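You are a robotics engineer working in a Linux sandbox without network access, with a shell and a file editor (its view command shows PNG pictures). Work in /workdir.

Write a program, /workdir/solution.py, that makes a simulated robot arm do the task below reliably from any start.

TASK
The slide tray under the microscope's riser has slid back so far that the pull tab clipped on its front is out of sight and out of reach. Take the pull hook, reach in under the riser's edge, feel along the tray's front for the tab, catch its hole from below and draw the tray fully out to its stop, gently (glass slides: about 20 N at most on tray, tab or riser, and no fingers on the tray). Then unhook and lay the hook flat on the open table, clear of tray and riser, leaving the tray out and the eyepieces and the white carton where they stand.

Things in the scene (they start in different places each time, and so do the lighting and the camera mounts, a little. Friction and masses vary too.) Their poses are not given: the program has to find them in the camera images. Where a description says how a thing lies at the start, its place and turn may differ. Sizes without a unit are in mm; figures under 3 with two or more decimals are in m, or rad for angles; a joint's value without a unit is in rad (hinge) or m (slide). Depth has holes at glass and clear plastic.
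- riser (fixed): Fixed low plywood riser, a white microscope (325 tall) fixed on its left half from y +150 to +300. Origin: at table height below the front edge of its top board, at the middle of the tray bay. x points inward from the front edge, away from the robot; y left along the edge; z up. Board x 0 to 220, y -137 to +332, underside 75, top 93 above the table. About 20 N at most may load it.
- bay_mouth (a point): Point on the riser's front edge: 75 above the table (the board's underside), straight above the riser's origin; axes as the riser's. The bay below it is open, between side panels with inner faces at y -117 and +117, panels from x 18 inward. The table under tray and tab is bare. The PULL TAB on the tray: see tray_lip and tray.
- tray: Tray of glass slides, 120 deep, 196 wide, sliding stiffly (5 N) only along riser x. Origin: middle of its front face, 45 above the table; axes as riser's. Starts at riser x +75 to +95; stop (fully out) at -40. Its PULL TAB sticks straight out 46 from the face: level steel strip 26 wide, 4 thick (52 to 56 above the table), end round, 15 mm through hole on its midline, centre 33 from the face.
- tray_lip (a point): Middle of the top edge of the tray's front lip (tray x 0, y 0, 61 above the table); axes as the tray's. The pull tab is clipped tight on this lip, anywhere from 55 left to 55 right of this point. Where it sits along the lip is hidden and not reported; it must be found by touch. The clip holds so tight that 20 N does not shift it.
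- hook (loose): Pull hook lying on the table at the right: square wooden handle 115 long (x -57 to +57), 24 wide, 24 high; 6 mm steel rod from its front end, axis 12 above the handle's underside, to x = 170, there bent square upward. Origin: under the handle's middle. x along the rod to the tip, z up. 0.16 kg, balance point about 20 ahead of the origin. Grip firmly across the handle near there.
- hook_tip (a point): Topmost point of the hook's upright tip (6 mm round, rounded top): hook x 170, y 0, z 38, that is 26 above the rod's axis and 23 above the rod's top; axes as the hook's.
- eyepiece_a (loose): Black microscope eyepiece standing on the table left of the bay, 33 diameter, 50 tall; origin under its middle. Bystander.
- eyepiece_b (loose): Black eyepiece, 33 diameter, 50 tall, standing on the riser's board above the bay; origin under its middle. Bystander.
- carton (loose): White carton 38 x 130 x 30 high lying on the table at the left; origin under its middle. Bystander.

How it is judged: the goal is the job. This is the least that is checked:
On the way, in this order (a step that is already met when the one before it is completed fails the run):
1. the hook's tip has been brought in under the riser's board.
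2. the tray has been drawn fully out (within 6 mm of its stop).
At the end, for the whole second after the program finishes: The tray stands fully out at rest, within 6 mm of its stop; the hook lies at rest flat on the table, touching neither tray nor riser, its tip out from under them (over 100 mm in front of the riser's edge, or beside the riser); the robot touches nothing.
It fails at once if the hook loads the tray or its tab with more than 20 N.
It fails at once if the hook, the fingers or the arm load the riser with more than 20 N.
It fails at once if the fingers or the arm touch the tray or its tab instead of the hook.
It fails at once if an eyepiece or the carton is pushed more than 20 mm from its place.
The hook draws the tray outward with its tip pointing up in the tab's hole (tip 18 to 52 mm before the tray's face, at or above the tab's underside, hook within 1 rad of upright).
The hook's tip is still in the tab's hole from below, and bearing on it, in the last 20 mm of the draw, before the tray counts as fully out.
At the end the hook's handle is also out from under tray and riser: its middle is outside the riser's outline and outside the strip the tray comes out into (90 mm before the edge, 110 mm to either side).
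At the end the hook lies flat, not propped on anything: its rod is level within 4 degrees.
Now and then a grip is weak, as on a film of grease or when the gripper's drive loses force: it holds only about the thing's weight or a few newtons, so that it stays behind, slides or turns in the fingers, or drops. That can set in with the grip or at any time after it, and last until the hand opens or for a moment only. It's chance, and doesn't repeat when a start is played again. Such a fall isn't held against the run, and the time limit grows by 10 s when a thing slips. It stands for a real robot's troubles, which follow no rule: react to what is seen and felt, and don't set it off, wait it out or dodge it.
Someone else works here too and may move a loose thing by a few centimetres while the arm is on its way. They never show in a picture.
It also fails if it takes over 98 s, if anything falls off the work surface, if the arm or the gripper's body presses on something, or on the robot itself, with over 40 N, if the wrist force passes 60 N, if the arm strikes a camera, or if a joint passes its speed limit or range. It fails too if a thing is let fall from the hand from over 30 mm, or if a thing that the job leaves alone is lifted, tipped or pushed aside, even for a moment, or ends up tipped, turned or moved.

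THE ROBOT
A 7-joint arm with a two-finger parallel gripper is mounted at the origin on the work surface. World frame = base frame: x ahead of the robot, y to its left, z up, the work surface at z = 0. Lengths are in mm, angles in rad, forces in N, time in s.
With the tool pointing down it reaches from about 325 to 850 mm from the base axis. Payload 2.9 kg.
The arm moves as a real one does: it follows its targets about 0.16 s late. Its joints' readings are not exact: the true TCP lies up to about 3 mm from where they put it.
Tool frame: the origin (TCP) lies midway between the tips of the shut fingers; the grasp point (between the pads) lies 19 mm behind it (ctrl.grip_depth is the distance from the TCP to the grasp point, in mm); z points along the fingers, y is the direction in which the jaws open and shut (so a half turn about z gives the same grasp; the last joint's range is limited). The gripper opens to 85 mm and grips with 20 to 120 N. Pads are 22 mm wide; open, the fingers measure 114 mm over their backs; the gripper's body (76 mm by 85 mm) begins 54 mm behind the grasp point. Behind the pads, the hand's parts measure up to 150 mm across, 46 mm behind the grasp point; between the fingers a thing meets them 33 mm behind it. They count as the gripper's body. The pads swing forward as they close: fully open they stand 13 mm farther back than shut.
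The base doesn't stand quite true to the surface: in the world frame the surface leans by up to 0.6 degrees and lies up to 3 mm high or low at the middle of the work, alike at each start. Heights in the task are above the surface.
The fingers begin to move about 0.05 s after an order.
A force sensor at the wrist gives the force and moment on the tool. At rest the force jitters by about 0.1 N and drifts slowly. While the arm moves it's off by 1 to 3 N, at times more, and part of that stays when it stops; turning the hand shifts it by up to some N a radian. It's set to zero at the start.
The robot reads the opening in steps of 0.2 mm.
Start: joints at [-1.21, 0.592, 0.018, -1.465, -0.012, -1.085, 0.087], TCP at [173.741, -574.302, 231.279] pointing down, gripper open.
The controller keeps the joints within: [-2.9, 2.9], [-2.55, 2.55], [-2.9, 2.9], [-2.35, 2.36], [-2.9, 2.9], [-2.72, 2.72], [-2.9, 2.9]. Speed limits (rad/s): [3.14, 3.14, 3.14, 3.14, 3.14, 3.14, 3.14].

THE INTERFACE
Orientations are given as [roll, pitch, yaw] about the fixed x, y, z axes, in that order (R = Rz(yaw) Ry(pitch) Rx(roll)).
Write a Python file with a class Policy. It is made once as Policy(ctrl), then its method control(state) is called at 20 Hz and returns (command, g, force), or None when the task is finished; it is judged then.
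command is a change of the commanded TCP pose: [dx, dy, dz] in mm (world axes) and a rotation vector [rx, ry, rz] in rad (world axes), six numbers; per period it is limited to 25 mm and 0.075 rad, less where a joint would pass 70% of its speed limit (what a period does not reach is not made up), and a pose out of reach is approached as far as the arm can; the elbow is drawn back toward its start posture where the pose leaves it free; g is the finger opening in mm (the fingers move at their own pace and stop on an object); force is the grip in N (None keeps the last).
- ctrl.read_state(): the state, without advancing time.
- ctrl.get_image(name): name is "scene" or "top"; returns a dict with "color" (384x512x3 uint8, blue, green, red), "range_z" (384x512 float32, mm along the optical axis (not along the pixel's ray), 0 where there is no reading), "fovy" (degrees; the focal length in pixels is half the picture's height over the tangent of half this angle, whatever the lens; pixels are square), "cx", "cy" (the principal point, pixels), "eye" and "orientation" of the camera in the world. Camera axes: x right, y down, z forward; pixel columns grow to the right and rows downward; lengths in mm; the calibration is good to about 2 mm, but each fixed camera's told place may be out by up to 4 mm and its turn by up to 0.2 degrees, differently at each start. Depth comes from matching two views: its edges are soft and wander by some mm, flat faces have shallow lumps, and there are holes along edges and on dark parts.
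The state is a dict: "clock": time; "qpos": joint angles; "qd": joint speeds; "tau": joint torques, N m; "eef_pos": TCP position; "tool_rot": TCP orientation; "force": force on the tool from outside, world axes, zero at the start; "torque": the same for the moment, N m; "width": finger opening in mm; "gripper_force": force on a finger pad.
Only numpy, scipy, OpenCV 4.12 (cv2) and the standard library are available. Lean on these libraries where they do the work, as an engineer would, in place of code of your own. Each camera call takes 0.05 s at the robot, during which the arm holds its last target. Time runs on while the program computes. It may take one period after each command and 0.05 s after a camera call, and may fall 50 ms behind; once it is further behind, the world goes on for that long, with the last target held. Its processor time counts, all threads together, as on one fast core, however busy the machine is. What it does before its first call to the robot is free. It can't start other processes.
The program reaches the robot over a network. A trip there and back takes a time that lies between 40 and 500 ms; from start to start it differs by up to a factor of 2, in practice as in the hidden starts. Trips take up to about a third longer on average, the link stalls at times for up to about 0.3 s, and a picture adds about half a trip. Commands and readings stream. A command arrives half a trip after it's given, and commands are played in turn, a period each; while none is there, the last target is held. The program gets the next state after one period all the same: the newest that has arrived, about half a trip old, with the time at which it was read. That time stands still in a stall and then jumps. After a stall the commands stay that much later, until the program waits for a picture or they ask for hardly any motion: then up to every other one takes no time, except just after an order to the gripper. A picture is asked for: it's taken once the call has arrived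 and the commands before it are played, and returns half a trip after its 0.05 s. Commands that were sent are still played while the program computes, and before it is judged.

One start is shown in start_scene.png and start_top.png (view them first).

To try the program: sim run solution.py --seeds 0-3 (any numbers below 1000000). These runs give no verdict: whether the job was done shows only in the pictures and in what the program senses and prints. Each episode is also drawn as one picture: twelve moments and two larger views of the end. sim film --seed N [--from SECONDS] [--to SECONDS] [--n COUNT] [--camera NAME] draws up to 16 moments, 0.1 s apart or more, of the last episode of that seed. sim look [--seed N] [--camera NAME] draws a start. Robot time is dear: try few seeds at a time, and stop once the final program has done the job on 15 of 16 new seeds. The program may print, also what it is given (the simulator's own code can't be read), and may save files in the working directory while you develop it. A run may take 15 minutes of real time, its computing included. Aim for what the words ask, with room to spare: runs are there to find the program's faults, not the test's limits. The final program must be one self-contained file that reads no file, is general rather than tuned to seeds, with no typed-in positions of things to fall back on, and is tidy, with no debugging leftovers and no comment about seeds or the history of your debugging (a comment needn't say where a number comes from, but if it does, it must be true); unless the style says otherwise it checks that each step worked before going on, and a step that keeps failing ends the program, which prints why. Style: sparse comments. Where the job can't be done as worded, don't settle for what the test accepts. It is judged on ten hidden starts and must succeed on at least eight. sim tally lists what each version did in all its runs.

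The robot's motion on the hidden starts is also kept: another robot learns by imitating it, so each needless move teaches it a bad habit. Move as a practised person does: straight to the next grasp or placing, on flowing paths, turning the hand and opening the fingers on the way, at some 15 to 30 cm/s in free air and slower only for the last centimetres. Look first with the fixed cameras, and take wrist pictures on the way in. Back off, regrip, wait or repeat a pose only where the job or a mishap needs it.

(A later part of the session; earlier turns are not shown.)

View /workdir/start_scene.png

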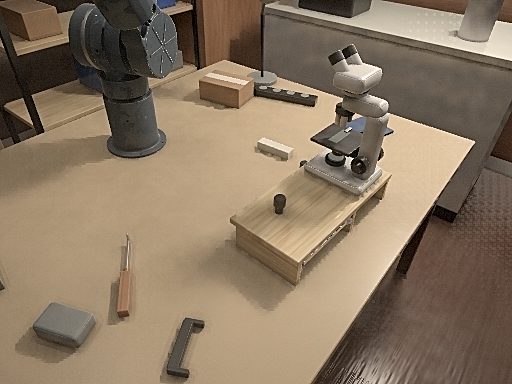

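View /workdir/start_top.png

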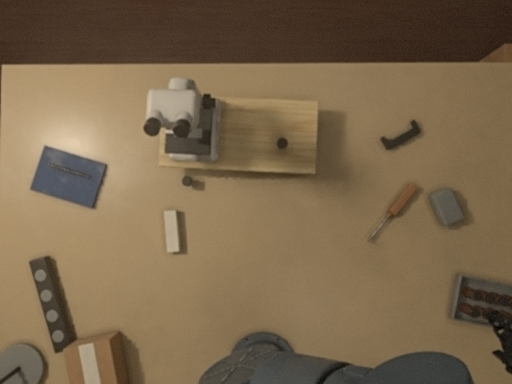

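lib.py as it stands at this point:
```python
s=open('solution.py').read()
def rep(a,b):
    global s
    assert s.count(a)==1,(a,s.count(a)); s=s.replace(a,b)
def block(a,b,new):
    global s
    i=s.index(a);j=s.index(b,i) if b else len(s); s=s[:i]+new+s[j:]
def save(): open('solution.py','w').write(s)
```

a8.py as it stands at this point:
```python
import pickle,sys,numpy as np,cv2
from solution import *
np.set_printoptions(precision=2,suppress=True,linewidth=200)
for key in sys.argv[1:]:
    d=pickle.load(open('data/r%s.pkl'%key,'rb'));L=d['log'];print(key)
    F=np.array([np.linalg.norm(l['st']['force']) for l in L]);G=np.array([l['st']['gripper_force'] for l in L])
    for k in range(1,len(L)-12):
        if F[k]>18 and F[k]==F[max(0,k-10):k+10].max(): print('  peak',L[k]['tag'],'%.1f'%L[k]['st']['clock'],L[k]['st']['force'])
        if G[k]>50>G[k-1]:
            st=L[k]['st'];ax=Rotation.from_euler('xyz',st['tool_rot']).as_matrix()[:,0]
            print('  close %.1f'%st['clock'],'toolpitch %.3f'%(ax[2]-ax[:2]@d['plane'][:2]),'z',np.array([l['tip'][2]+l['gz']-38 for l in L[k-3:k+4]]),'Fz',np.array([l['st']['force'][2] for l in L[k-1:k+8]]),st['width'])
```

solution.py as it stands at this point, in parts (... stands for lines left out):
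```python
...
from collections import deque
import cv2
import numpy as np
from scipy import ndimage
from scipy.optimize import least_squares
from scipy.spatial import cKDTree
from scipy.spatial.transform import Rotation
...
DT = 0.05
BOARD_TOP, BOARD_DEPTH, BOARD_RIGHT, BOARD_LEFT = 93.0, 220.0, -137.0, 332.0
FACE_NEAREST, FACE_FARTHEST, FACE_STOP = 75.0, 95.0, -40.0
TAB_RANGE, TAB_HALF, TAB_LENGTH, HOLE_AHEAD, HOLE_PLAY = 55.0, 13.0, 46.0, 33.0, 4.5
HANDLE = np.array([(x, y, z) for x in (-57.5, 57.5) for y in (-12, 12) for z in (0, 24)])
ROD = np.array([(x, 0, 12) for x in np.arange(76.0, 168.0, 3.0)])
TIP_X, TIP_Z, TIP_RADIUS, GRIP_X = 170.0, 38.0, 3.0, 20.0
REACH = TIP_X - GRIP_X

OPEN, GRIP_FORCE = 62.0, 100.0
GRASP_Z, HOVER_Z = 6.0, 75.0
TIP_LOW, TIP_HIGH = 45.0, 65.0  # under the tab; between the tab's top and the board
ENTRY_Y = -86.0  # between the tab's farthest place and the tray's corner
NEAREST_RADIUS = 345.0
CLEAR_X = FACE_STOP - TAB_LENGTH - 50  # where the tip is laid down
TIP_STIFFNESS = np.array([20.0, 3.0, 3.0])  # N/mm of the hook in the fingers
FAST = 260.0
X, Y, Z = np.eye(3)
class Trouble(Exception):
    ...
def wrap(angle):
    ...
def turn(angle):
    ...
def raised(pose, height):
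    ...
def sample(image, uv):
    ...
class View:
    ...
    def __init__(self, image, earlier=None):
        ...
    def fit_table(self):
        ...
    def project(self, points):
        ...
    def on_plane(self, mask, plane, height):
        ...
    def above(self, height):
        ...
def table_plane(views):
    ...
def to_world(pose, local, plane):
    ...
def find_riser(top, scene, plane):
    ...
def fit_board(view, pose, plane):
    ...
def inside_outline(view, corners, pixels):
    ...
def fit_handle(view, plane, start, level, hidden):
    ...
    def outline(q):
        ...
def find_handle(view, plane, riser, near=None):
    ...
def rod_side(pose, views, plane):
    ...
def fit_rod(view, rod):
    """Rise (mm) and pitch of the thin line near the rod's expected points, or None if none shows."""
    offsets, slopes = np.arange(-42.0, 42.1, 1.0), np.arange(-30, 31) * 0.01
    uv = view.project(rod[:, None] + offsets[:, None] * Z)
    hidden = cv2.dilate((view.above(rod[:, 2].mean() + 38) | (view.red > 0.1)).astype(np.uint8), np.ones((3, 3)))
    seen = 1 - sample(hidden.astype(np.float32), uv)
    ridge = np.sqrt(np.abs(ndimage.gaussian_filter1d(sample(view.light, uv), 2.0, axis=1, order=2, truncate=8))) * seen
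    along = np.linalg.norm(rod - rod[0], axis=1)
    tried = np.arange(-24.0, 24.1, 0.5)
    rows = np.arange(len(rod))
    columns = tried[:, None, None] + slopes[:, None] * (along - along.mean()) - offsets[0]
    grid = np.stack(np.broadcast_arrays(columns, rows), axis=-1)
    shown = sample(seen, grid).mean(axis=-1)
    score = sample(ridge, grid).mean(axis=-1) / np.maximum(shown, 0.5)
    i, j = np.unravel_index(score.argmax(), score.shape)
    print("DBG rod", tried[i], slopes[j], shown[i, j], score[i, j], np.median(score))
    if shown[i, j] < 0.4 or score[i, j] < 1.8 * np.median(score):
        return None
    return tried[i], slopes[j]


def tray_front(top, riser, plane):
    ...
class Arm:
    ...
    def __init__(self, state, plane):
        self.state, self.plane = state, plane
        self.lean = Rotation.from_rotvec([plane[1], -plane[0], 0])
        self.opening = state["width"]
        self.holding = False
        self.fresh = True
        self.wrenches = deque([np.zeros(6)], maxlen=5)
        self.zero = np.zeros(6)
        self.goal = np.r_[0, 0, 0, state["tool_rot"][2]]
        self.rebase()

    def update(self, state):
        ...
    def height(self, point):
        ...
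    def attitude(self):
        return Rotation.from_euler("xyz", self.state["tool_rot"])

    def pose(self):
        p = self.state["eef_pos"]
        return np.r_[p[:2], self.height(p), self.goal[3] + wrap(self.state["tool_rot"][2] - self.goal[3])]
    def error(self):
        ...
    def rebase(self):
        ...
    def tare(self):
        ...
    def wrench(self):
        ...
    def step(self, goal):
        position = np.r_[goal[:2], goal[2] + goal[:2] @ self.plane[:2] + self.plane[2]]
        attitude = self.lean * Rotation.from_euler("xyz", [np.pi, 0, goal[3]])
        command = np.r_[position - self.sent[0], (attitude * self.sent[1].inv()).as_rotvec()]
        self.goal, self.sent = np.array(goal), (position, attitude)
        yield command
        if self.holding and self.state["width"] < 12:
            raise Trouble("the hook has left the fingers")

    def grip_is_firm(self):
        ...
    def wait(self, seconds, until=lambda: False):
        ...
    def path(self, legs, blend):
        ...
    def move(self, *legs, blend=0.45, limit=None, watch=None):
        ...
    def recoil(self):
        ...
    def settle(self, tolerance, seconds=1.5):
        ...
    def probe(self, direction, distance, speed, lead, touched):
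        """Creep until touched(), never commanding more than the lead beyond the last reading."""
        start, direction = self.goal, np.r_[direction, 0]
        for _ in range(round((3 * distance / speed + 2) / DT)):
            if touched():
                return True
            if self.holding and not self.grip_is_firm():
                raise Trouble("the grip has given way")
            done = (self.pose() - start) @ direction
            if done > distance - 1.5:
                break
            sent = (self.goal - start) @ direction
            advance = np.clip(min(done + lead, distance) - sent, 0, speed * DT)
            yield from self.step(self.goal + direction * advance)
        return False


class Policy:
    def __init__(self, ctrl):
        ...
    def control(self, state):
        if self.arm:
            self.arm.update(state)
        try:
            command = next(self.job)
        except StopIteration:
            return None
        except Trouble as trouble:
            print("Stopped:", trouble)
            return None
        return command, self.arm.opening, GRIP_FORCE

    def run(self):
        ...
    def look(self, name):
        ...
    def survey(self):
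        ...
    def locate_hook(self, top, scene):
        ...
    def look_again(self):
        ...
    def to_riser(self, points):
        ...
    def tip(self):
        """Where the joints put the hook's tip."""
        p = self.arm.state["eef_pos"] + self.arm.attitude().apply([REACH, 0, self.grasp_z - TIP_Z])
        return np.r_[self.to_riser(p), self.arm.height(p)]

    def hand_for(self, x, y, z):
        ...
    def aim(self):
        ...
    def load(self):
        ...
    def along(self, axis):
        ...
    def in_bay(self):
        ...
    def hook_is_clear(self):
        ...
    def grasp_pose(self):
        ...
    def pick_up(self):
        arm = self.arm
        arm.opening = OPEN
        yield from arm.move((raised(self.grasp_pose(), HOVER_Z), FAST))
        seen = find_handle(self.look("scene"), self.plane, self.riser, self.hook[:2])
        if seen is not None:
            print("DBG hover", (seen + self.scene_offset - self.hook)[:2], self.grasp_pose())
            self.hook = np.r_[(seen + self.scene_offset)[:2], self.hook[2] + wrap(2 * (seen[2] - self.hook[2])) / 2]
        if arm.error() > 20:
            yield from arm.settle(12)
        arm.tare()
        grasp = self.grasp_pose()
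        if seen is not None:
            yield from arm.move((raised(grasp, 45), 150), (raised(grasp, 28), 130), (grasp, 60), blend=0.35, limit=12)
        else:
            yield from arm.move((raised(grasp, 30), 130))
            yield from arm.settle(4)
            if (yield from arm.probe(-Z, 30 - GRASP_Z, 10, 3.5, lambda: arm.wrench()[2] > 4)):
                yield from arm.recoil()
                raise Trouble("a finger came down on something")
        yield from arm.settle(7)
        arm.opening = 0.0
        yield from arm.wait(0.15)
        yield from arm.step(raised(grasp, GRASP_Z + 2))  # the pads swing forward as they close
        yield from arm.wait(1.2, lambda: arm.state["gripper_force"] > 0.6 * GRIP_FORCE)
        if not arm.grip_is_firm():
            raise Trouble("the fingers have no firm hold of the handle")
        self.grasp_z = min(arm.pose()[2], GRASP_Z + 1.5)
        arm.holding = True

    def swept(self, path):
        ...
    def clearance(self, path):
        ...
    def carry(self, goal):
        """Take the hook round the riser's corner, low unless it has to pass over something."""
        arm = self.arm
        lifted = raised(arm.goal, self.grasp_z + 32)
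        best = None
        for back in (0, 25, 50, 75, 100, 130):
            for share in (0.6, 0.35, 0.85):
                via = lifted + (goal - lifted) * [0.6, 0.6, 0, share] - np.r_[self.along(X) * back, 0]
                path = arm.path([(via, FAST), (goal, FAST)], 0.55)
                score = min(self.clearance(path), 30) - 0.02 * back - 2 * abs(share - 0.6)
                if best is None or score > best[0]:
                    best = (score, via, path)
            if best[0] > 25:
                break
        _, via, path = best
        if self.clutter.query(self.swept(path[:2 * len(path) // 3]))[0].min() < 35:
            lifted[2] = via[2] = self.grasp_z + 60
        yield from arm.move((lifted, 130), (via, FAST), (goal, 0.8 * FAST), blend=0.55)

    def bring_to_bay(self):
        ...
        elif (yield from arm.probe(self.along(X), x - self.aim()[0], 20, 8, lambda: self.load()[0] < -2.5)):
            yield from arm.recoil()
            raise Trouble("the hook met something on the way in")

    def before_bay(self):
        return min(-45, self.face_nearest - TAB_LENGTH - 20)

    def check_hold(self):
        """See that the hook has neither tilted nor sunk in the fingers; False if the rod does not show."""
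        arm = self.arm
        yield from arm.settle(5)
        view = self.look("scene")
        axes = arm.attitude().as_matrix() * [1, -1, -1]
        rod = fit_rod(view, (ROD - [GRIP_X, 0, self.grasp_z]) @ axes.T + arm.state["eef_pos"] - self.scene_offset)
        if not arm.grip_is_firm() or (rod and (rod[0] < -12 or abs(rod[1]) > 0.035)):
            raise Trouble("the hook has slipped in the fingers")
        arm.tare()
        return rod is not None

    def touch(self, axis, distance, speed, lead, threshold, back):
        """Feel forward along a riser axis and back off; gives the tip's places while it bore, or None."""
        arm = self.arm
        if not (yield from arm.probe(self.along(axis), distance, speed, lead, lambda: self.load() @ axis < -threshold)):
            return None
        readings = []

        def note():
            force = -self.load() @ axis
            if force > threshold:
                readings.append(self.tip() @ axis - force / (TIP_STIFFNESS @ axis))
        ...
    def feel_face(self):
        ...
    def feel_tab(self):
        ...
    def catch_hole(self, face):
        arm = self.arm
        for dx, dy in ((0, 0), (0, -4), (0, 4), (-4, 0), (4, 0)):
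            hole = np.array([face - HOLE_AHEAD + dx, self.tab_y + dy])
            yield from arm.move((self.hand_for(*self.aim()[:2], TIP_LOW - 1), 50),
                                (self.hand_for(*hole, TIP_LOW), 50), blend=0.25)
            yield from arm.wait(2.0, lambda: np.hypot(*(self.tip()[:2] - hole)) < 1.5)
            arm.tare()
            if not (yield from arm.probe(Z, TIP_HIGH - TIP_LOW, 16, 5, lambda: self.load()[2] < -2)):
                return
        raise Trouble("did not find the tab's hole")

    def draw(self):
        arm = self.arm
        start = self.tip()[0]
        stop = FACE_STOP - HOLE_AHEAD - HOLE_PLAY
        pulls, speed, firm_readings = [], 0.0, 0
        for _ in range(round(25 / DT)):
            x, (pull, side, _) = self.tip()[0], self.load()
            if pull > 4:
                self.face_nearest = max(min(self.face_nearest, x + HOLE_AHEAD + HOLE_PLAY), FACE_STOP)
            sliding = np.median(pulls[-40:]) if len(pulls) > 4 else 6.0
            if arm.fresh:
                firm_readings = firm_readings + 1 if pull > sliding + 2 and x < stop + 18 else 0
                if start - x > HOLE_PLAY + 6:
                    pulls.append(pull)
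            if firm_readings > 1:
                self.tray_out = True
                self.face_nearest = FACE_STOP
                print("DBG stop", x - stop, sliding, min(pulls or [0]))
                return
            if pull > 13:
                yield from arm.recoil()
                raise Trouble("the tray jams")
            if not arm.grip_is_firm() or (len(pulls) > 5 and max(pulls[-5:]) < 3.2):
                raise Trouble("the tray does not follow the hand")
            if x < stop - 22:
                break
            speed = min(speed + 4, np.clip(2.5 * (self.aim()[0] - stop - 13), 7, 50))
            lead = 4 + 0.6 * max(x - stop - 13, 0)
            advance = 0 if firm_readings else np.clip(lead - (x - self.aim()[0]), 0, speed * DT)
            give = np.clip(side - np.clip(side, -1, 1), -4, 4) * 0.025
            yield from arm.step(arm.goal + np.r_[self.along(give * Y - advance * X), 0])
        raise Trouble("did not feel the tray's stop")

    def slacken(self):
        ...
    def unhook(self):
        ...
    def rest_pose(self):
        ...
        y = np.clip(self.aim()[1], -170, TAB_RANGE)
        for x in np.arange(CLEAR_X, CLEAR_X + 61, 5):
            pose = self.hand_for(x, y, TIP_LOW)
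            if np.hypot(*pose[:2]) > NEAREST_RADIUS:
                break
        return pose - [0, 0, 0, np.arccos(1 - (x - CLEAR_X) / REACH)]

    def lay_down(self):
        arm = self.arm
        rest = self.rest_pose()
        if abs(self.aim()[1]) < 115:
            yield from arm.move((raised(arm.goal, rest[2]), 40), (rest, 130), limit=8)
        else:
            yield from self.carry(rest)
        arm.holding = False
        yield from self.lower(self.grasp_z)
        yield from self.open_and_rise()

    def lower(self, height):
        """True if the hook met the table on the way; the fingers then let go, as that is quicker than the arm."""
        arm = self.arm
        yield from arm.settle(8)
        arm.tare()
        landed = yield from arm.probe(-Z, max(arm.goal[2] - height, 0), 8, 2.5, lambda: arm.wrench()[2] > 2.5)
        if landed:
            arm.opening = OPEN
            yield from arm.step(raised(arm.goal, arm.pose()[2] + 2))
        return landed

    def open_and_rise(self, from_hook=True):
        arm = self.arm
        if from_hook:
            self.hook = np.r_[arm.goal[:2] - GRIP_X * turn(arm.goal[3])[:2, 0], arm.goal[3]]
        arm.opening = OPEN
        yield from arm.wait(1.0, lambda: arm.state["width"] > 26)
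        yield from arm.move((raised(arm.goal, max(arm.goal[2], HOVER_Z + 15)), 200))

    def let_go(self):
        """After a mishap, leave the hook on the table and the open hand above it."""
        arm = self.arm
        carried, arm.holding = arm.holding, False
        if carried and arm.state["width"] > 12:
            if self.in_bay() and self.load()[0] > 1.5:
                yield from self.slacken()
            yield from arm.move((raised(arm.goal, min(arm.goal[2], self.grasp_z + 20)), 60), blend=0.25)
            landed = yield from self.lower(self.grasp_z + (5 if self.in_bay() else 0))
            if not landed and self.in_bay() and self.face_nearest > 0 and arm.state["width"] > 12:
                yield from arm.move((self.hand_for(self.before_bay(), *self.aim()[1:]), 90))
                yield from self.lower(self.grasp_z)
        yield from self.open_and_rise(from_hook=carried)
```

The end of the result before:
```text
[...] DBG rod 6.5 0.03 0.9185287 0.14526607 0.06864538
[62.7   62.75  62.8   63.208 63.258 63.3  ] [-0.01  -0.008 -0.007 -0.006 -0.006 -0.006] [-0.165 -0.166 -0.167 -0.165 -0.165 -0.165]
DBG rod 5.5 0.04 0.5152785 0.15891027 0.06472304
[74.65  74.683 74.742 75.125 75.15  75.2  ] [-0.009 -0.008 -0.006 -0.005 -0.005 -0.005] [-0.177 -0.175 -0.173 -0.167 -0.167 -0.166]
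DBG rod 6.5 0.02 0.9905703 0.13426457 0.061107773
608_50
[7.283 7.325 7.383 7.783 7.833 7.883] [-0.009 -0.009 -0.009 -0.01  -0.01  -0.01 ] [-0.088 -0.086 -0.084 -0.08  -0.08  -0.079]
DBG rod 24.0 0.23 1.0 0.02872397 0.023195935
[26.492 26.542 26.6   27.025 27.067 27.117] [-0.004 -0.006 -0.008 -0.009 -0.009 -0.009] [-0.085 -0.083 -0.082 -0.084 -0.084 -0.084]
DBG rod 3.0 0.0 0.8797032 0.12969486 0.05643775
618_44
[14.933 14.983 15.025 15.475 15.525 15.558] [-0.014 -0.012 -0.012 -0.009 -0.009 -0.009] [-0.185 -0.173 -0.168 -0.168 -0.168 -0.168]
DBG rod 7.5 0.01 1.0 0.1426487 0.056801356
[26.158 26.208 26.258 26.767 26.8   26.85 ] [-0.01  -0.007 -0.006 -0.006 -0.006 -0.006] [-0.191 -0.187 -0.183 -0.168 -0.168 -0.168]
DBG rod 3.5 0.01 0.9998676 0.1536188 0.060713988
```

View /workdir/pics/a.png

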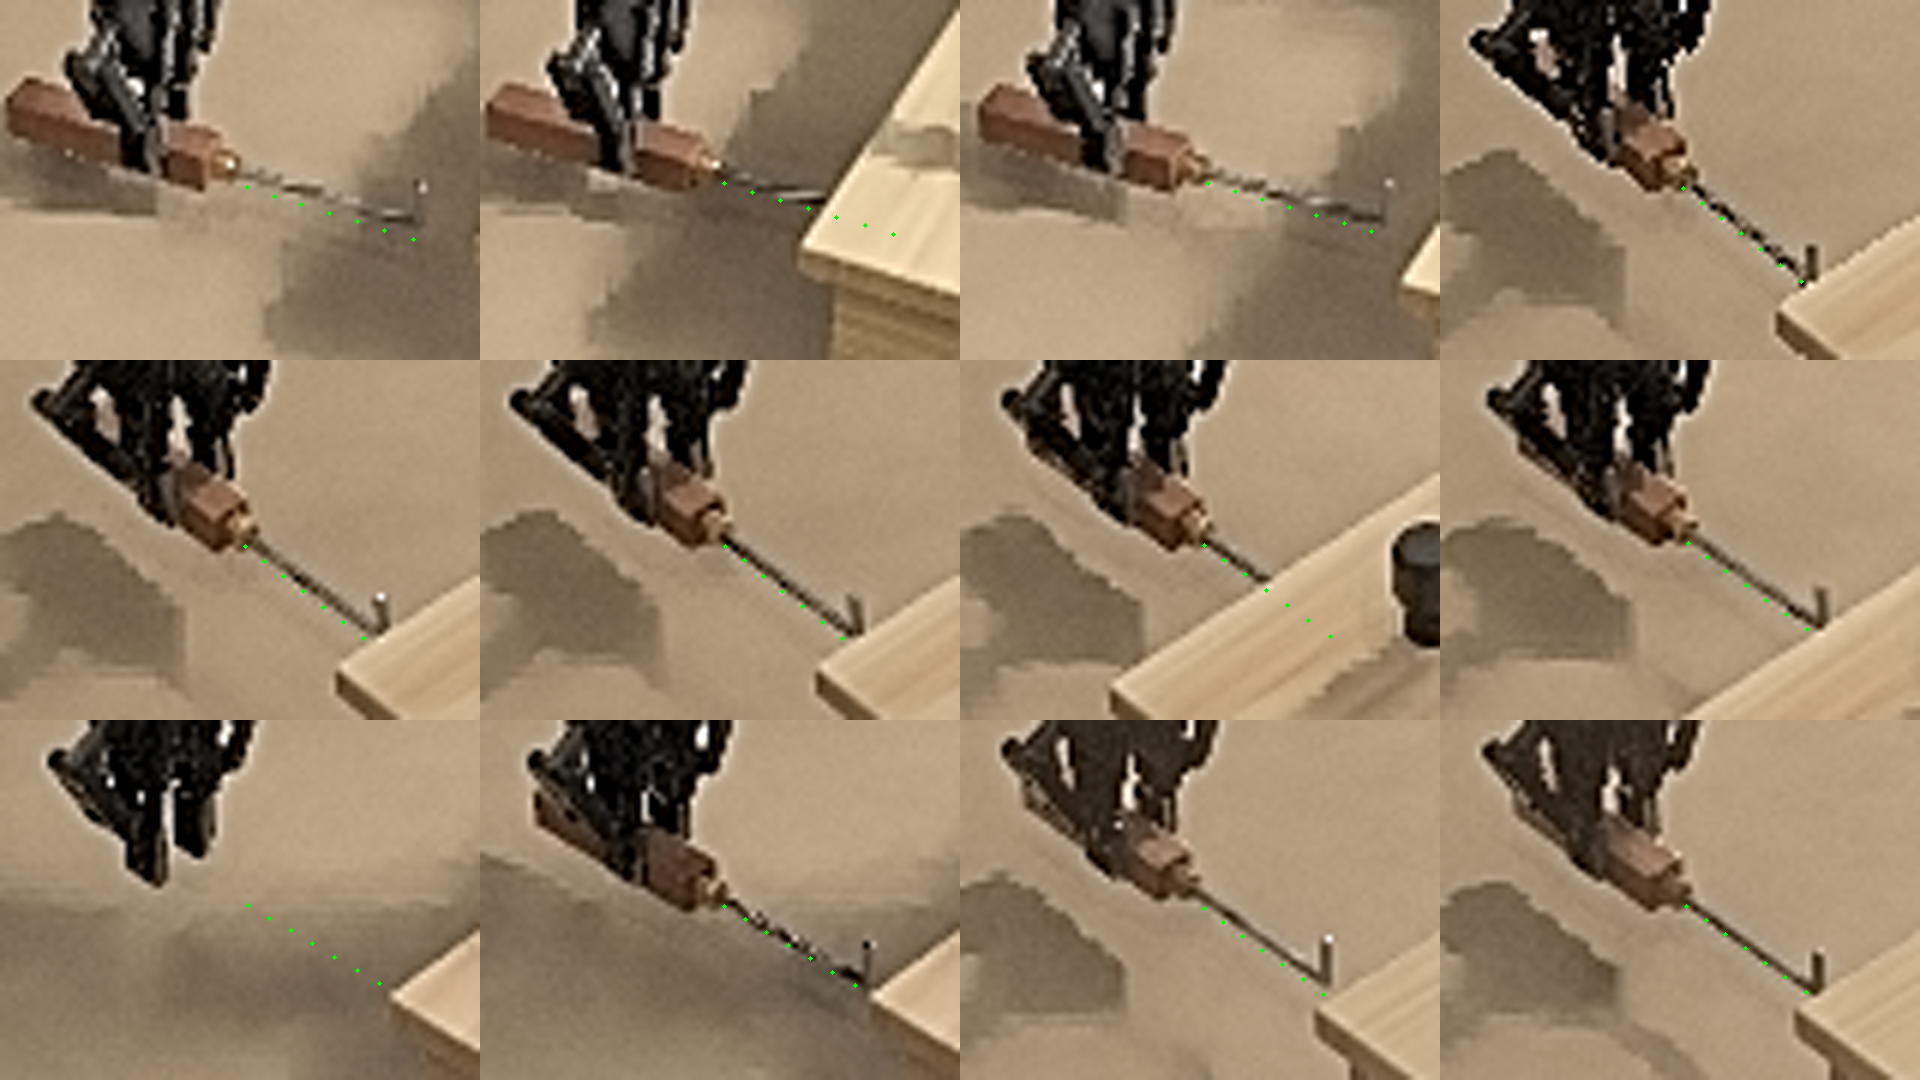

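```bash
cd /workdir; cat > a10.py <<'E'
import pickle,sys,numpy as np
np.set_printoptions(precision=2,suppress=True,linewidth=200)
for key,a,b,n in(('618_44',5.4,6.8,2),('618_44',11.9,17,4),('608_50',18.2,19.8,2),('594_-79',11.5,12.1,1),('621_8',27,29.9,2)):
    print(key)
    for l in [l for l in pickle.load(open('data/r%s.pkl'%key,'rb'))['log'] if a<l['st']['clock']<b][::n]:
        s=l['st'];print(' ',l['tag'][:28],'%.2f'%s['clock'],'z %.1f goal %.1f'%(l['tip'][2]-38,l['aim'][2]-38),s['force'],s['torque'],'%.1f %.0f'%(s['width'],s['gripper_force']))
E
python3 a10.py
```

```text
618_44
  pick_up/wait 5.41 z -0.8 goal 2.0 [ 0.21  0.4  -0.03] [ 0.01 -0.03  0.  ] 37.6 0
  pick_up/wait 5.51 z -0.5 goal 2.0 [ 1.04  6.24 45.35] [ 1.08 -0.5  -0.15] 22.9 54
  bring_to_bay/carry/move 5.60 z 0.2 goal 2.8 [ 1.82  1.43 11.12] [ 0.12 -0.41  0.02] 21.8 102
  bring_to_bay/carry/move 5.69 z 0.3 goal 5.4 [ 0.33 -0.01  4.82] [-0.08 -0.18  0.03] 21.8 101
  bring_to_bay/carry/move 5.80 z 0.0 goal 11.7 [0.1  0.37 1.33] [-0.04 -0.11 -0.  ] 23.8 16
  bring_to_bay/carry/move 5.90 z 0.6 goal 20.3 [-0.26  0.32 -0.93] [0.02 0.03 0.01] 23.8 10
  bring_to_bay/carry/move 6.01 z 1.7 goal 27.5 [-0.01  0.14 -1.04] [0.   0.01 0.  ] 23.8 10
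  bring_to_bay/carry/move 6.11 z 2.4 goal 31.1 [-0.1   0.4  -1.16] [ 0.01  0.   -0.  ] 23.8 9
  bring_to_bay/carry/move 6.19 z 3.3 goal 32.0 [-0.33  0.55 -1.16] [ 0.03  0.02 -0.01] 23.8 9
  bring_to_bay/carry/move 6.26 z 4.8 goal 32.0 [-0.34  0.56 -1.15] [ 0.04  0.06 -0.  ] 23.8 9
  bring_to_bay/carry/move 6.41 z 13.3 goal 32.0 [ 0.85  0.38 -1.39] [ 0.   -0.03 -0.01] 23.8 9
  bring_to_bay/carry/move 6.48 z 19.8 goal 32.0 [-0.37 -0.31 -0.95] [-0.05 -0.01 -0.01] 22.9 9
  let_go/open_and_rise/wait 6.61 z 30.1 goal 32.0 [-0.2  -0.51  0.38] [-0.06  0.02  0.  ] 2.9 0
  let_go/open_and_rise/wait 6.70 z 33.2 goal 32.0 [ 0.45 -0.22 -0.05] [-0.01 -0.02 -0.  ] 0.0 0
  let_go/open_and_rise/wait 6.79 z 34.2 goal 32.0 [-0.89  0.72 -0.84] [0.02 0.03 0.  ] 0.0 0
618_44
  pick_up/wait 11.91 z 0.3 goal 2.4 [-0.04  0.14  0.07] [-0.   -0.01 -0.  ] 29.9 0
  bring_to_bay/carry/move 12.13 z 0.1 goal 2.9 [1.42 1.81 8.32] [ 0.12 -0.18  0.06] 21.8 99
  bring_to_bay/carry/move 12.32 z -0.6 goal 15.2 [0.66 0.31 3.15] [-0.05 -0.2  -0.  ] 23.5 26
  bring_to_bay/carry/move 12.53 z -0.2 goal 29.5 [-0.35  0.38 -2.05] [0.02 0.04 0.  ] 23.5 25
  bring_to_bay/carry/move 12.73 z 9.9 goal 32.0 [-0.52  0.84 -2.2 ] [ 0.02  0.06 -0.  ] 23.5 25
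  bring_to_bay/carry/move 12.92 z 26.4 goal 32.0 [ 0.38  0.23 -1.22] [ 0.01 -0.04 -0.  ] 23.5 25
  bring_to_bay/carry/move 13.13 z 34.3 goal 32.0 [ 0.49 -0.22 -2.13] [-0.   -0.05 -0.  ] 23.5 25
  bring_to_bay/carry/move 13.31 z 34.4 goal 32.0 [-0.34  0.61 -1.07] [-0.   -0.02  0.  ] 23.5 25
  bring_to_bay/carry/move 13.51 z 34.3 goal 31.6 [-0.23  0.16 -1.38] [-0.01 -0.02  0.  ] 23.5 25
  bring_to_bay/carry/move 13.73 z 34.2 goal 30.7 [-0.32 -0.11 -1.54] [-0.01 -0.03 -0.  ] 23.5 25
  bring_to_bay/carry/move 13.93 z 34.0 goal 29.5 [-0.25  0.02 -1.61] [ 0.   -0.02  0.01] 23.5 25
  bring_to_bay/carry/move 14.12 z 33.2 goal 28.3 [ 0.84  0.58 -1.75] [-0.   -0.02  0.  ] 23.5 25
  bring_to_bay/carry/move 14.31 z 31.9 goal 27.4 [ 0.02  0.24 -2.22] [-0.   -0.02  0.  ] 23.5 25
  bring_to_bay/carry/move 14.53 z 30.4 goal 27.0 [ 0.46 -0.64 -0.79] [ 0.   -0.02 -0.  ] 23.5 25
  bring_to_bay/check_hold/sett 14.72 z 29.4 goal 27.0 [ 0.14  0.34 -2.06] [ 0.03 -0.03  0.01] 23.5 25
  bring_to_bay/check_hold/sett 14.93 z 29.1 goal 27.0 [-0.01 -0.14 -1.74] [-0.01 -0.01  0.01] 23.5 25
  let_go/move 15.53 z 27.3 goal 23.9 [ 0.29 -0.14 -1.51] [-0.01 -0.01 -0.  ] 23.5 25
  let_go/move 15.69 z 27.3 goal 20.0 [ 0.11 -0.   -1.35] [-0.01 -0.02  0.01] 23.5 25
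  let_go/lower/probe 15.89 z 26.3 goal 20.0 [ 0.51 -0.35 -1.3 ] [-0.01 -0.03  0.  ] 23.5 25
  let_go/lower/probe 16.12 z 19.8 goal 19.2 [ 0.23  0.   -2.11] [-0.   -0.02  0.  ] 23.5 25
  let_go/lower/probe 16.34 z 20.3 goal 17.7 [ 0.11 -0.2  -1.67] [-0.01 -0.01  0.  ] 23.5 25
  let_go/lower/probe 16.53 z 20.9 goal 17.7 [ 0.36 -0.13 -1.43] [ 0.   -0.03 -0.  ] 23.5 25
  let_go/lower/probe 16.70 z 19.3 goal 16.4 [ 0.56 -0.14 -1.43] [-0.01 -0.01  0.01] 23.5 25
  let_go/lower/probe 16.92 z 18.2 goal 15.2 [ 0.35 -0.17 -1.54] [-0.01 -0.01  0.01] 23.5 25
608_50
  pick_up/wait 18.22 z -1.4 goal 0.5 [-0.35 -0.46 -0.08] [-0.02  0.02  0.01] 27.5 0
  bring_to_bay/carry/move 18.32 z 0.0 goal 1.8 [ 2.69  3.6  28.02] [ 0.85 -0.6   0.01] 21.8 105
  bring_to_bay/carry/move 18.39 z 0.1 goal 4.4 [ 0.75  0.76 12.44] [ 0.26 -0.11 -0.  ] 21.8 102
  bring_to_bay/carry/move 18.51 z 0.1 goal 10.9 [ 1.77  1.39 10.83] [ 0.45 -0.37  0.  ] 21.8 102
  bring_to_bay/carry/move 18.62 z -0.0 goal 21.3 [-0.59  0.48 14.35] [ 0.2   0.12 -0.04] 21.8 102
  bring_to_bay/carry/move 18.69 z -0.0 goal 33.9 [-0.44  1.04 14.25] [ 0.32  0.07 -0.05] 21.8 102
  bring_to_bay/carry/move 18.81 z 0.1 goal 45.6 [ 0.5  -0.46 -1.99] [-0.06 -0.05  0.  ] 21.8 100
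  bring_to_bay/carry/move 18.92 z 4.8 goal 54.3 [-0.47 -0.09 -2.33] [-0.03  0.01  0.01] 21.8 100
  bring_to_bay/carry/move 19.00 z 13.5 goal 58.7 [ 0.41  1.   -2.89] [ 0.05 -0.05  0.  ] 21.8 100
  bring_to_bay/carry/move 19.11 z 29.9 goal 59.9 [-0.27 -0.68 -1.82] [-0.08  0.04 -0.  ] 21.8 100
  bring_to_bay/carry/move 19.22 z 45.1 goal 60.0 [-0.24 -0.88 -1.2 ] [-0.07  0.07 -0.01] 21.8 100
  bring_to_bay/carry/move 19.28 z 53.1 goal 60.0 [ 0.38 -1.58 -1.12] [-0.16 -0.04 -0.  ] 23.5 19
  bring_to_bay/carry/move 19.41 z 59.8 goal 60.0 [-0.23 -1.07 -0.5 ] [-0.09 -0.02 -0.  ] 23.8 14
  bring_to_bay/carry/move 19.51 z 60.2 goal 59.6 [-0.07 -0.5  -0.35] [-0.05 -0.03 -0.  ] 23.1 0
  let_go/open_and_rise/wait 19.58 z 59.9 goal 59.0 [-0.8  -0.29 -0.37] [-0.02  0.04  0.01] 11.0 0
  let_go/open_and_rise/wait 19.71 z 60.6 goal 59.0 [-0.32  0.57 -0.49] [-0.04 -0.01  0.01] 0.0 0
594_-79
  feel_face/touch/probe 11.53 z 25.4 goal 27.0 [ 0.05  0.03 -1.79] [-0.01 -0.02  0.  ] 21.8 99
  feel_face/touch/probe 11.57 z 26.0 goal 27.0 [ 0.01  0.   -1.73] [ 0.   -0.01 -0.01] 21.8 99
  feel_face/touch/probe 11.61 z 26.5 goal 27.0 [-0.12  0.28 -1.66] [-0.01 -0.02 -0.01] 21.8 99
  feel_face/touch/probe 11.66 z 26.9 goal 27.0 [ 0.06  0.21 -1.47] [-0.   -0.03  0.01] 21.8 99
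  let_go/move 11.73 z 27.3 goal 26.8 [ 0.08  0.04 -1.37] [-0.   -0.01 -0.  ] 23.5 21
  let_go/move 11.78 z 27.3 goal 25.8 [ 0.05  0.15 -1.22] [-0.01  0.01  0.  ] 23.8 15
  let_go/move 11.83 z 27.3 goal 23.9 [ 0.35 -0.01 -1.59] [-0.01 -0.07 -0.  ] 22.4 54
  let_go/move 11.88 z 27.1 goal 21.9 [ 0.07 -0.09 -1.56] [-0.01 -0.01 -0.  ] 21.3 102
  let_go/move 11.93 z 26.9 goal 20.6 [ 0.15  0.1  -1.35] [-0.01 -0.01  0.01] 21.3 102
  let_go/move 11.96 z 26.8 goal 20.1 [ 0.04  0.1  -1.31] [-0.02 -0.02  0.01] 21.3 102
  let_go/move 12.01 z 26.6 goal 20.0 [-0.01 -0.01 -1.38] [-0. -0.  0.] 21.3 102
  let_go/lower/probe 12.05 z 26.4 goal 20.0 [ 0.14 -0.03 -1.48] [-0. -0.  0.] 21.3 102
621_8
  draw 27.02 z 28.9 goal 27.0 [ 4.68 -1.25 -1.92] [-0.24 -0.93 -0.15] 22.0 99
  draw 27.17 z 29.0 goal 27.0 [ 4.91 -1.23 -1.68] [-0.24 -0.92 -0.15] 22.0 99
  draw 27.23 z 29.0 goal 27.0 [ 4.65 -1.38 -1.81] [-0.24 -0.93 -0.15] 22.0 99
  draw 27.36 z 28.0 goal 27.0 [-1.13 -0.32 -0.03] [-0.02  0.05 -0.01] 22.0 99
  draw 27.46 z 27.9 goal 27.0 [-0.58 -0.02  0.1 ] [-0.01  0.03 -0.01] 22.0 99
  let_go/move 27.53 z 28.1 goal 25.8 [-0.29  0.04 -0.03] [-0.01  0.   -0.01] 29.9 0
  let_go/move 27.66 z 28.0 goal 21.9 [-0.16 -0.03  0.16] [-0.01  0.02 -0.01] 29.9 0
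  let_go/move 27.77 z 28.0 goal 20.1 [-0.32 -0.08  0.09] [-0.    0.01 -0.01] 15.4 0
  let_go/lower/probe 27.87 z 27.9 goal 20.0 [-0.36 -0.05 -0.11] [-0.01  0.01 -0.01] 1.8 0
  let_go/lower/probe 27.97 z 27.8 goal 20.0 [-0.56 -0.11  0.08] [-0.02  0.02 -0.01] 0.0 0
  let_go/lower/probe 28.07 z 28.4 goal 20.0 [-0.38  0.03  0.08] [-0.01  0.02 -0.  ] 0.0 0
  let_go/lower/probe 28.17 z 27.7 goal 20.0 [0.07 0.16 0.75] [ 0.01 -0.01 -0.01] 0.0 0
  let_go/lower/probe 28.27 z 23.8 goal 20.0 [-0.59  0.08  0.09] [-0.    0.02 -0.01] 0.0 0
  let_go/lower/probe 28.36 z 21.9 goal 19.4 [-0.18 -0.12  0.01] [-0.01  0.01 -0.01] 0.0 0
  let_go/lower/probe 28.48 z 21.1 goal 18.6 [-0.23 -0.05 -0.06] [ 0.    0.01 -0.  ] 0.0 0
  let_go/lower/probe 28.54 z 21.0 goal 18.3 [-0.48 -0.09 -0.04] [-0.    0.   -0.01] 0.0 0
  let_go/lower/probe 28.65 z 20.8 goal 18.2 [-0.39 -0.   -0.14] [ 0.    0.   -0.01] 0.0 0
  let_go/lower/probe 28.75 z 20.4 goal 17.9 [-0.32 -0.08 -0.15] [-0.02  0.01 -0.01] 0.0 0
  let_go/lower/probe 28.88 z 19.3 goal 17.1 [-0.36 -0.23 -0.06] [-0.02  0.01 -0.01] 0.0 0
  let_go/lower/probe 28.97 z 18.6 goal 16.3 [-0.44  0.17  0.05] [-0.   -0.   -0.02] 0.0 0
  let_go/lower 29.07 z 18.4 goal 20.5 [-0.4   1.97  5.72] [ 0.39  0.02 -0.02] -0.0 3
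  let_go/open_and_rise/wait 29.15 z 18.3 goal 20.5 [-0.65  2.45  9.01] [ 0.56  0.06 -0.02] -0.0 4
  let_go/open_and_rise/wait 29.24 z 18.3 goal 20.5 [-0.62  2.79 13.85] [ 0.6   0.09 -0.02] -0.0 7
  let_go/open_and_rise/wait 29.38 z 18.1 goal 20.5 [-2.87  5.3  33.78] [ 1.05  0.59 -0.03] -0.0 17
  let_go/open_and_rise/wait 29.46 z 18.1 goal 20.5 [-5.43 12.2  48.91] [ 2.2   1.22 -0.06] 4.6 24
  let_go/open_and_rise/wait 29.57 z 18.3 goal 20.5 [-0.69  9.34 37.34] [ 1.39  0.2  -0.08] 22.0 19
  let_go/open_and_rise/move 29.68 z 17.2 goal 21.5 [0.28 0.68 0.81] [ 0.1  -0.08 -0.01] 37.0 0
  let_go/open_and_rise/move 29.77 z 17.1 goal 27.7 [-0.1  -0.02  0.26] [-0.   -0.02  0.  ] 50.6 0
  let_go/open_and_rise/move 29.87 z 16.8 goal 41.5 [-0.89 -0.26 -0.  ] [-0.03  0.04 -0.01] 61.8 0
```

```bash
cd /workdir; python3 - <<'E'
from lib import *
rep("OPEN, GRIP_FORCE = 62.0, 100.0","OPEN, LIGHT_GRIP, FIRM_GRIP = 62.0, 20.0, 100.0")
rep("TIP_LOW, TIP_HIGH = 45.0, 65.0","TIP_LOW, TIP_HIGH = 46.5, 65.0")
rep('''        self.opening = state["width"]
        self.holding = False
''','''        self.opening, self.grip = state["width"], LIGHT_GRIP
        self.holding = False
        self.firm_from = np.inf
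        self.tilt = self.wanted_tilt = 0.0  # of the hand, to level a hook that sits pitched in it
''')
rep('''        return Rotation.from_euler("xyz", self.state["tool_rot"])
''','''        return Rotation.from_euler("xyz", self.state["tool_rot"])

    def hook_axes(self):
        return (self.attitude() * Rotation.from_euler("y", self.tilt)).as_matrix() * [1, -1, -1]
''')
rep('''        attitude = self.lean * Rotation.from_euler("xyz", [np.pi, 0, goal[3]])''','''        self.tilt += np.clip(self.wanted_tilt - self.tilt, -0.01, 0.01)
        attitude = self.lean * Rotation.from_euler("xyz", [np.pi, self.tilt, goal[3]])''')
block('''        if self.holding and self.state["width"] < 12:''',"    def wait(",'''        if self.holding and self.is_empty():
            raise Trouble("the hook has left the fingers")
        if self.holding and self.state["clock"] > self.firm_from and self.state["gripper_force"] < 0.5 * FIRM_GRIP:
            raise Trouble("the grip has given way")

    def is_empty(self):
        return self.state["width"] < 19

''')
rep('''            if self.holding and not self.grip_is_firm():
                raise Trouble("the grip has given way")
''','')
rep("self.arm.opening, GRIP_FORCE","self.arm.opening, self.arm.grip")
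rep('self.arm.attitude().apply([REACH, 0, self.grasp_z - TIP_Z])','self.arm.hook_axes() @ [REACH, 0, TIP_Z - self.grasp_z]')
block('''        yield from arm.wait(1.2, lambda''',"    def swept",'''        yield from arm.wait(1.0, lambda: arm.state["gripper_force"] > 0.4 * LIGHT_GRIP and arm.state["width"] < 25)
        if arm.is_empty() or arm.state["width"] > 25.5:
            raise Trouble("the fingers did not close on the handle")
        self.grasp_z = arm.pose()[2]
        arm.grip, arm.holding, arm.firm_from = FIRM_GRIP, True, arm.state["clock"] + 0.9

''')
rep('''        if self.clutter.query(self.swept(path[:2 * len(path) // 3]))[0].min() < 35:
            lifted[2] = via[2] = self.grasp_z + 60
        yield from arm.move((lifted, 130), (via, FAST), (goal, 0.8 * FAST), blend=0.55)
''','''        if self.clutter.query(self.swept(path[:2 * len(path) // 3]))[0].min() < 35:
            lifted[2] = via[2] = self.grasp_z + 60
            arm.firm_from += 0.6 * len(path) * DT  # no setting it down on top of something
        yield from arm.move((lifted, 130), (via, FAST), (goal, 0.8 * FAST), blend=0.55)
''')
block("    def check_hold","    def touch",'''    def check_hold(self):
        """See how the hook sits in the fingers and level it; False if the rod does not show."""
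        arm = self.arm
        yield from arm.settle(5)
        view = self.look("scene")
        expected = (ROD - [GRIP_X, 0, self.grasp_z]) @ arm.hook_axes().T + arm.state["eef_pos"]
        rod = fit_rod(view, expected - self.scene_offset)
        arm.tare()
        if rod is None:
            return False
        rise, pitch = rod
        if abs(pitch) > 0.085 or rise - 100 * pitch < -12:
            raise Trouble("the hook has slipped in the fingers")
        if abs(pitch) > 0.015:
            arm.wanted_tilt = 0.8 * pitch
        return True

''')
rep("shown[i, j] < 0.4","shown[i, j] < 0.6")
rep('''if not arm.grip_is_firm() or (len(pulls) > 5 and max(pulls[-5:]) < 3.2):''','''if len(pulls) > 5 and max(pulls[-5:]) < 3.2:''')
rep("(self.hand_for(*hole, TIP_LOW), 50), blend=0.25)","(self.hand_for(*hole, TIP_LOW), 50), blend=0.25, limit=14)")
rep("(self.hand_for(*self.aim()[:2], TIP_LOW - 1), 50)","(self.hand_for(*self.aim()[:2], TIP_LOW), 45)")
block("    def lay_down",None,'''    def lay_down(self):
        arm = self.arm
        rest = self.rest_pose()
        if abs(self.aim()[1]) < 115:
            yield from arm.move((raised(arm.goal, rest[2]), 25), (rest, 130))
        else:
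            yield from self.carry(rest)
        yield from self.set_down(0, 9, 3)
        yield from self.open_and_rise()

    def set_down(self, gap, speed, lead):
        """Lower the hook in a light grip, which yields if it meets the table early."""
        arm = self.arm
        arm.holding = False
        self.hook = np.r_[arm.goal[:2] - GRIP_X * turn(arm.goal[3])[:2, 0], arm.goal[3]]
        yield from arm.wait(1.0, lambda: arm.error() < 8 or arm.is_empty())
        if arm.state["gripper_force"] > 0.5 * FIRM_GRIP:
            arm.grip = LIGHT_GRIP
        distance = max(arm.goal[2] - self.grasp_z - gap, 0)
        if (yield from arm.probe(-Z, distance, speed, lead, lambda: arm.wrench()[2] > 4 or arm.is_empty())):
            arm.opening = OPEN
            yield from arm.step(raised(arm.goal, arm.pose()[2] + 3))

    def open_and_rise(self):
        arm = self.arm
        arm.opening, arm.grip = OPEN, LIGHT_GRIP
        yield from arm.wait(1.0, lambda: not 19 < arm.state["width"] < 26)
        arm.wanted_tilt = 0.0
        yield from arm.move((raised(arm.goal, max(arm.goal[2], HOVER_Z + 15)), 200))

    def let_go(self):
        """After a mishap, leave the hook on the table and the open hand above it."""
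        arm = self.arm
        if arm.holding:
            arm.holding = False
            if not arm.is_empty():
                if self.in_bay() and self.load()[0] > 1.5:
                    yield from self.slacken()
                yield from arm.move((raised(arm.goal, min(arm.goal[2], self.grasp_z + 26)), 120), blend=0.25)
            yield from self.set_down(3, 16, 5)
        yield from self.open_and_rise()
''')
save()
E
cat > exp.txt <<'E'

def _run(s):
    s.survey();a=s.arm
    for k in range(4):
        try:
            if k: yield from s.look_again()
            yield from s.pick_up()
            yield from s.carry(s.hand_for(-45,-86,60))
            yield from s.check_hold(); print('tilt',a.wanted_tilt); 
            if k!=3: a.wanted_tilt=0.0
            yield from a.move((s.hand_for(15,-86,60),90)); yield from a.settle(2); a.tare()
            for j in range(200):
                if s.load()[2]<-0.8: break
                yield from a.step(a.goal+[0,0,0.3,0])
            print('board at',s.tip(),s.grasp_z)
            yield from a.move((s.hand_for(15,-86,60),90),(s.hand_for(-45,-86,60),90))
        except Trouble as t: print(t)
        yield from s.let_go()
Policy.run=_run
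E
cat solution.py wrap.txt exp.txt > deve.py; sim run deve.py --seeds 2; python3 a8.py 594_-79
```

```text
seed 2: ran (63.86 s, 0.07 s of it while the program computed)
  peaks (forces smoothed over 0.04 s; joint_speed as a share of its limit): {'wrist_N': 18.83, 'joint_speed': 0.31}; upsets: ['hook was moved 19 mm at 2.5 s']
  printed:
    DBG hover [16.905 -8.682] [ 363.168 -298.64     6.       1.216]
    DBG rod 5.0 0.0 1.0 0.14249419 0.07482501
    tilt 0.0
    board at [ 14.142 -86.729  75.358] 7.2746046847836965
    DBG front -4.0
    DBG hover [-1.322  0.317] [ 387.27  -130.698    6.      -0.236]
    DBG rod 3.0 0.03 0.9883489 0.1346868 0.06447079
    tilt 0.024
    board at [ 14.207 -86.191  75.504] 6.650039860846983
    DBG front -4.0
    DBG hover [-0.616  0.026] [ 391.23  -130.753    6.      -0.159]
    DBG rod 5.5 0.02 0.87421036 0.13609122 0.0655947
    tilt 0.016
    board at [ 13.964 -86.701  76.006] 6.572317795751561
    DBG front -4.0
    DBG hover [-0.613  0.289] [ 387.502 -130.854    6.      -0.172]
    DBG rod 6.0 0.04 1.0 0.13388728 0.06480831
    tilt 0.032
    board at [ 14.006 -86.697  80.603] 6.523552402215106
    key 594_-79 riser [594.471 -79.14   -0.165] tab None hook0 [ 356.217 -317.393    1.216]
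seed 2 drawn, picture: /workdir/pics/film_28_2.png
1 run
594_-79
  close 5.9 toolpitch -0.000 z [8.54 8.7  8.69 8.3  8.15 8.08 8.15] Fz [-1.13 -1.39 -1.56 -1.55 -1.56 -1.71 -1.61 -1.52 -2.02] 21.78
  close 21.6 toolpitch 0.003 z [6.77 6.78 6.77 7.55 7.17 7.16 7.19] Fz [ 4.2  -0.27 18.06 19.8  16.34 16.54  7.6  -2.38 -2.29] 21.78
  peak carry/move 21.7 [ 0.48  2.33 19.8 ]
  close 36.4 toolpitch 0.002 z [6.75 6.78 6.77 7.38 7.17 7.19 7.23] Fz [ 4.64  0.07 11.37 19.13 15.2  16.21 12.73 -2.26 -2.43] 21.78
  peak carry/move 36.5 [ 0.31  1.76 19.13]
  close 51.0 toolpitch 0.002 z [6.77 6.77 6.77 7.19 7.21 7.22 7.23] Fz [ 4.19 16.54 18.14 17.69 17.76 16.03 14.93 -3.04 -2.33] 21.78
  peak carry/move 51.0 [ 2.49  3.51 18.14]
```

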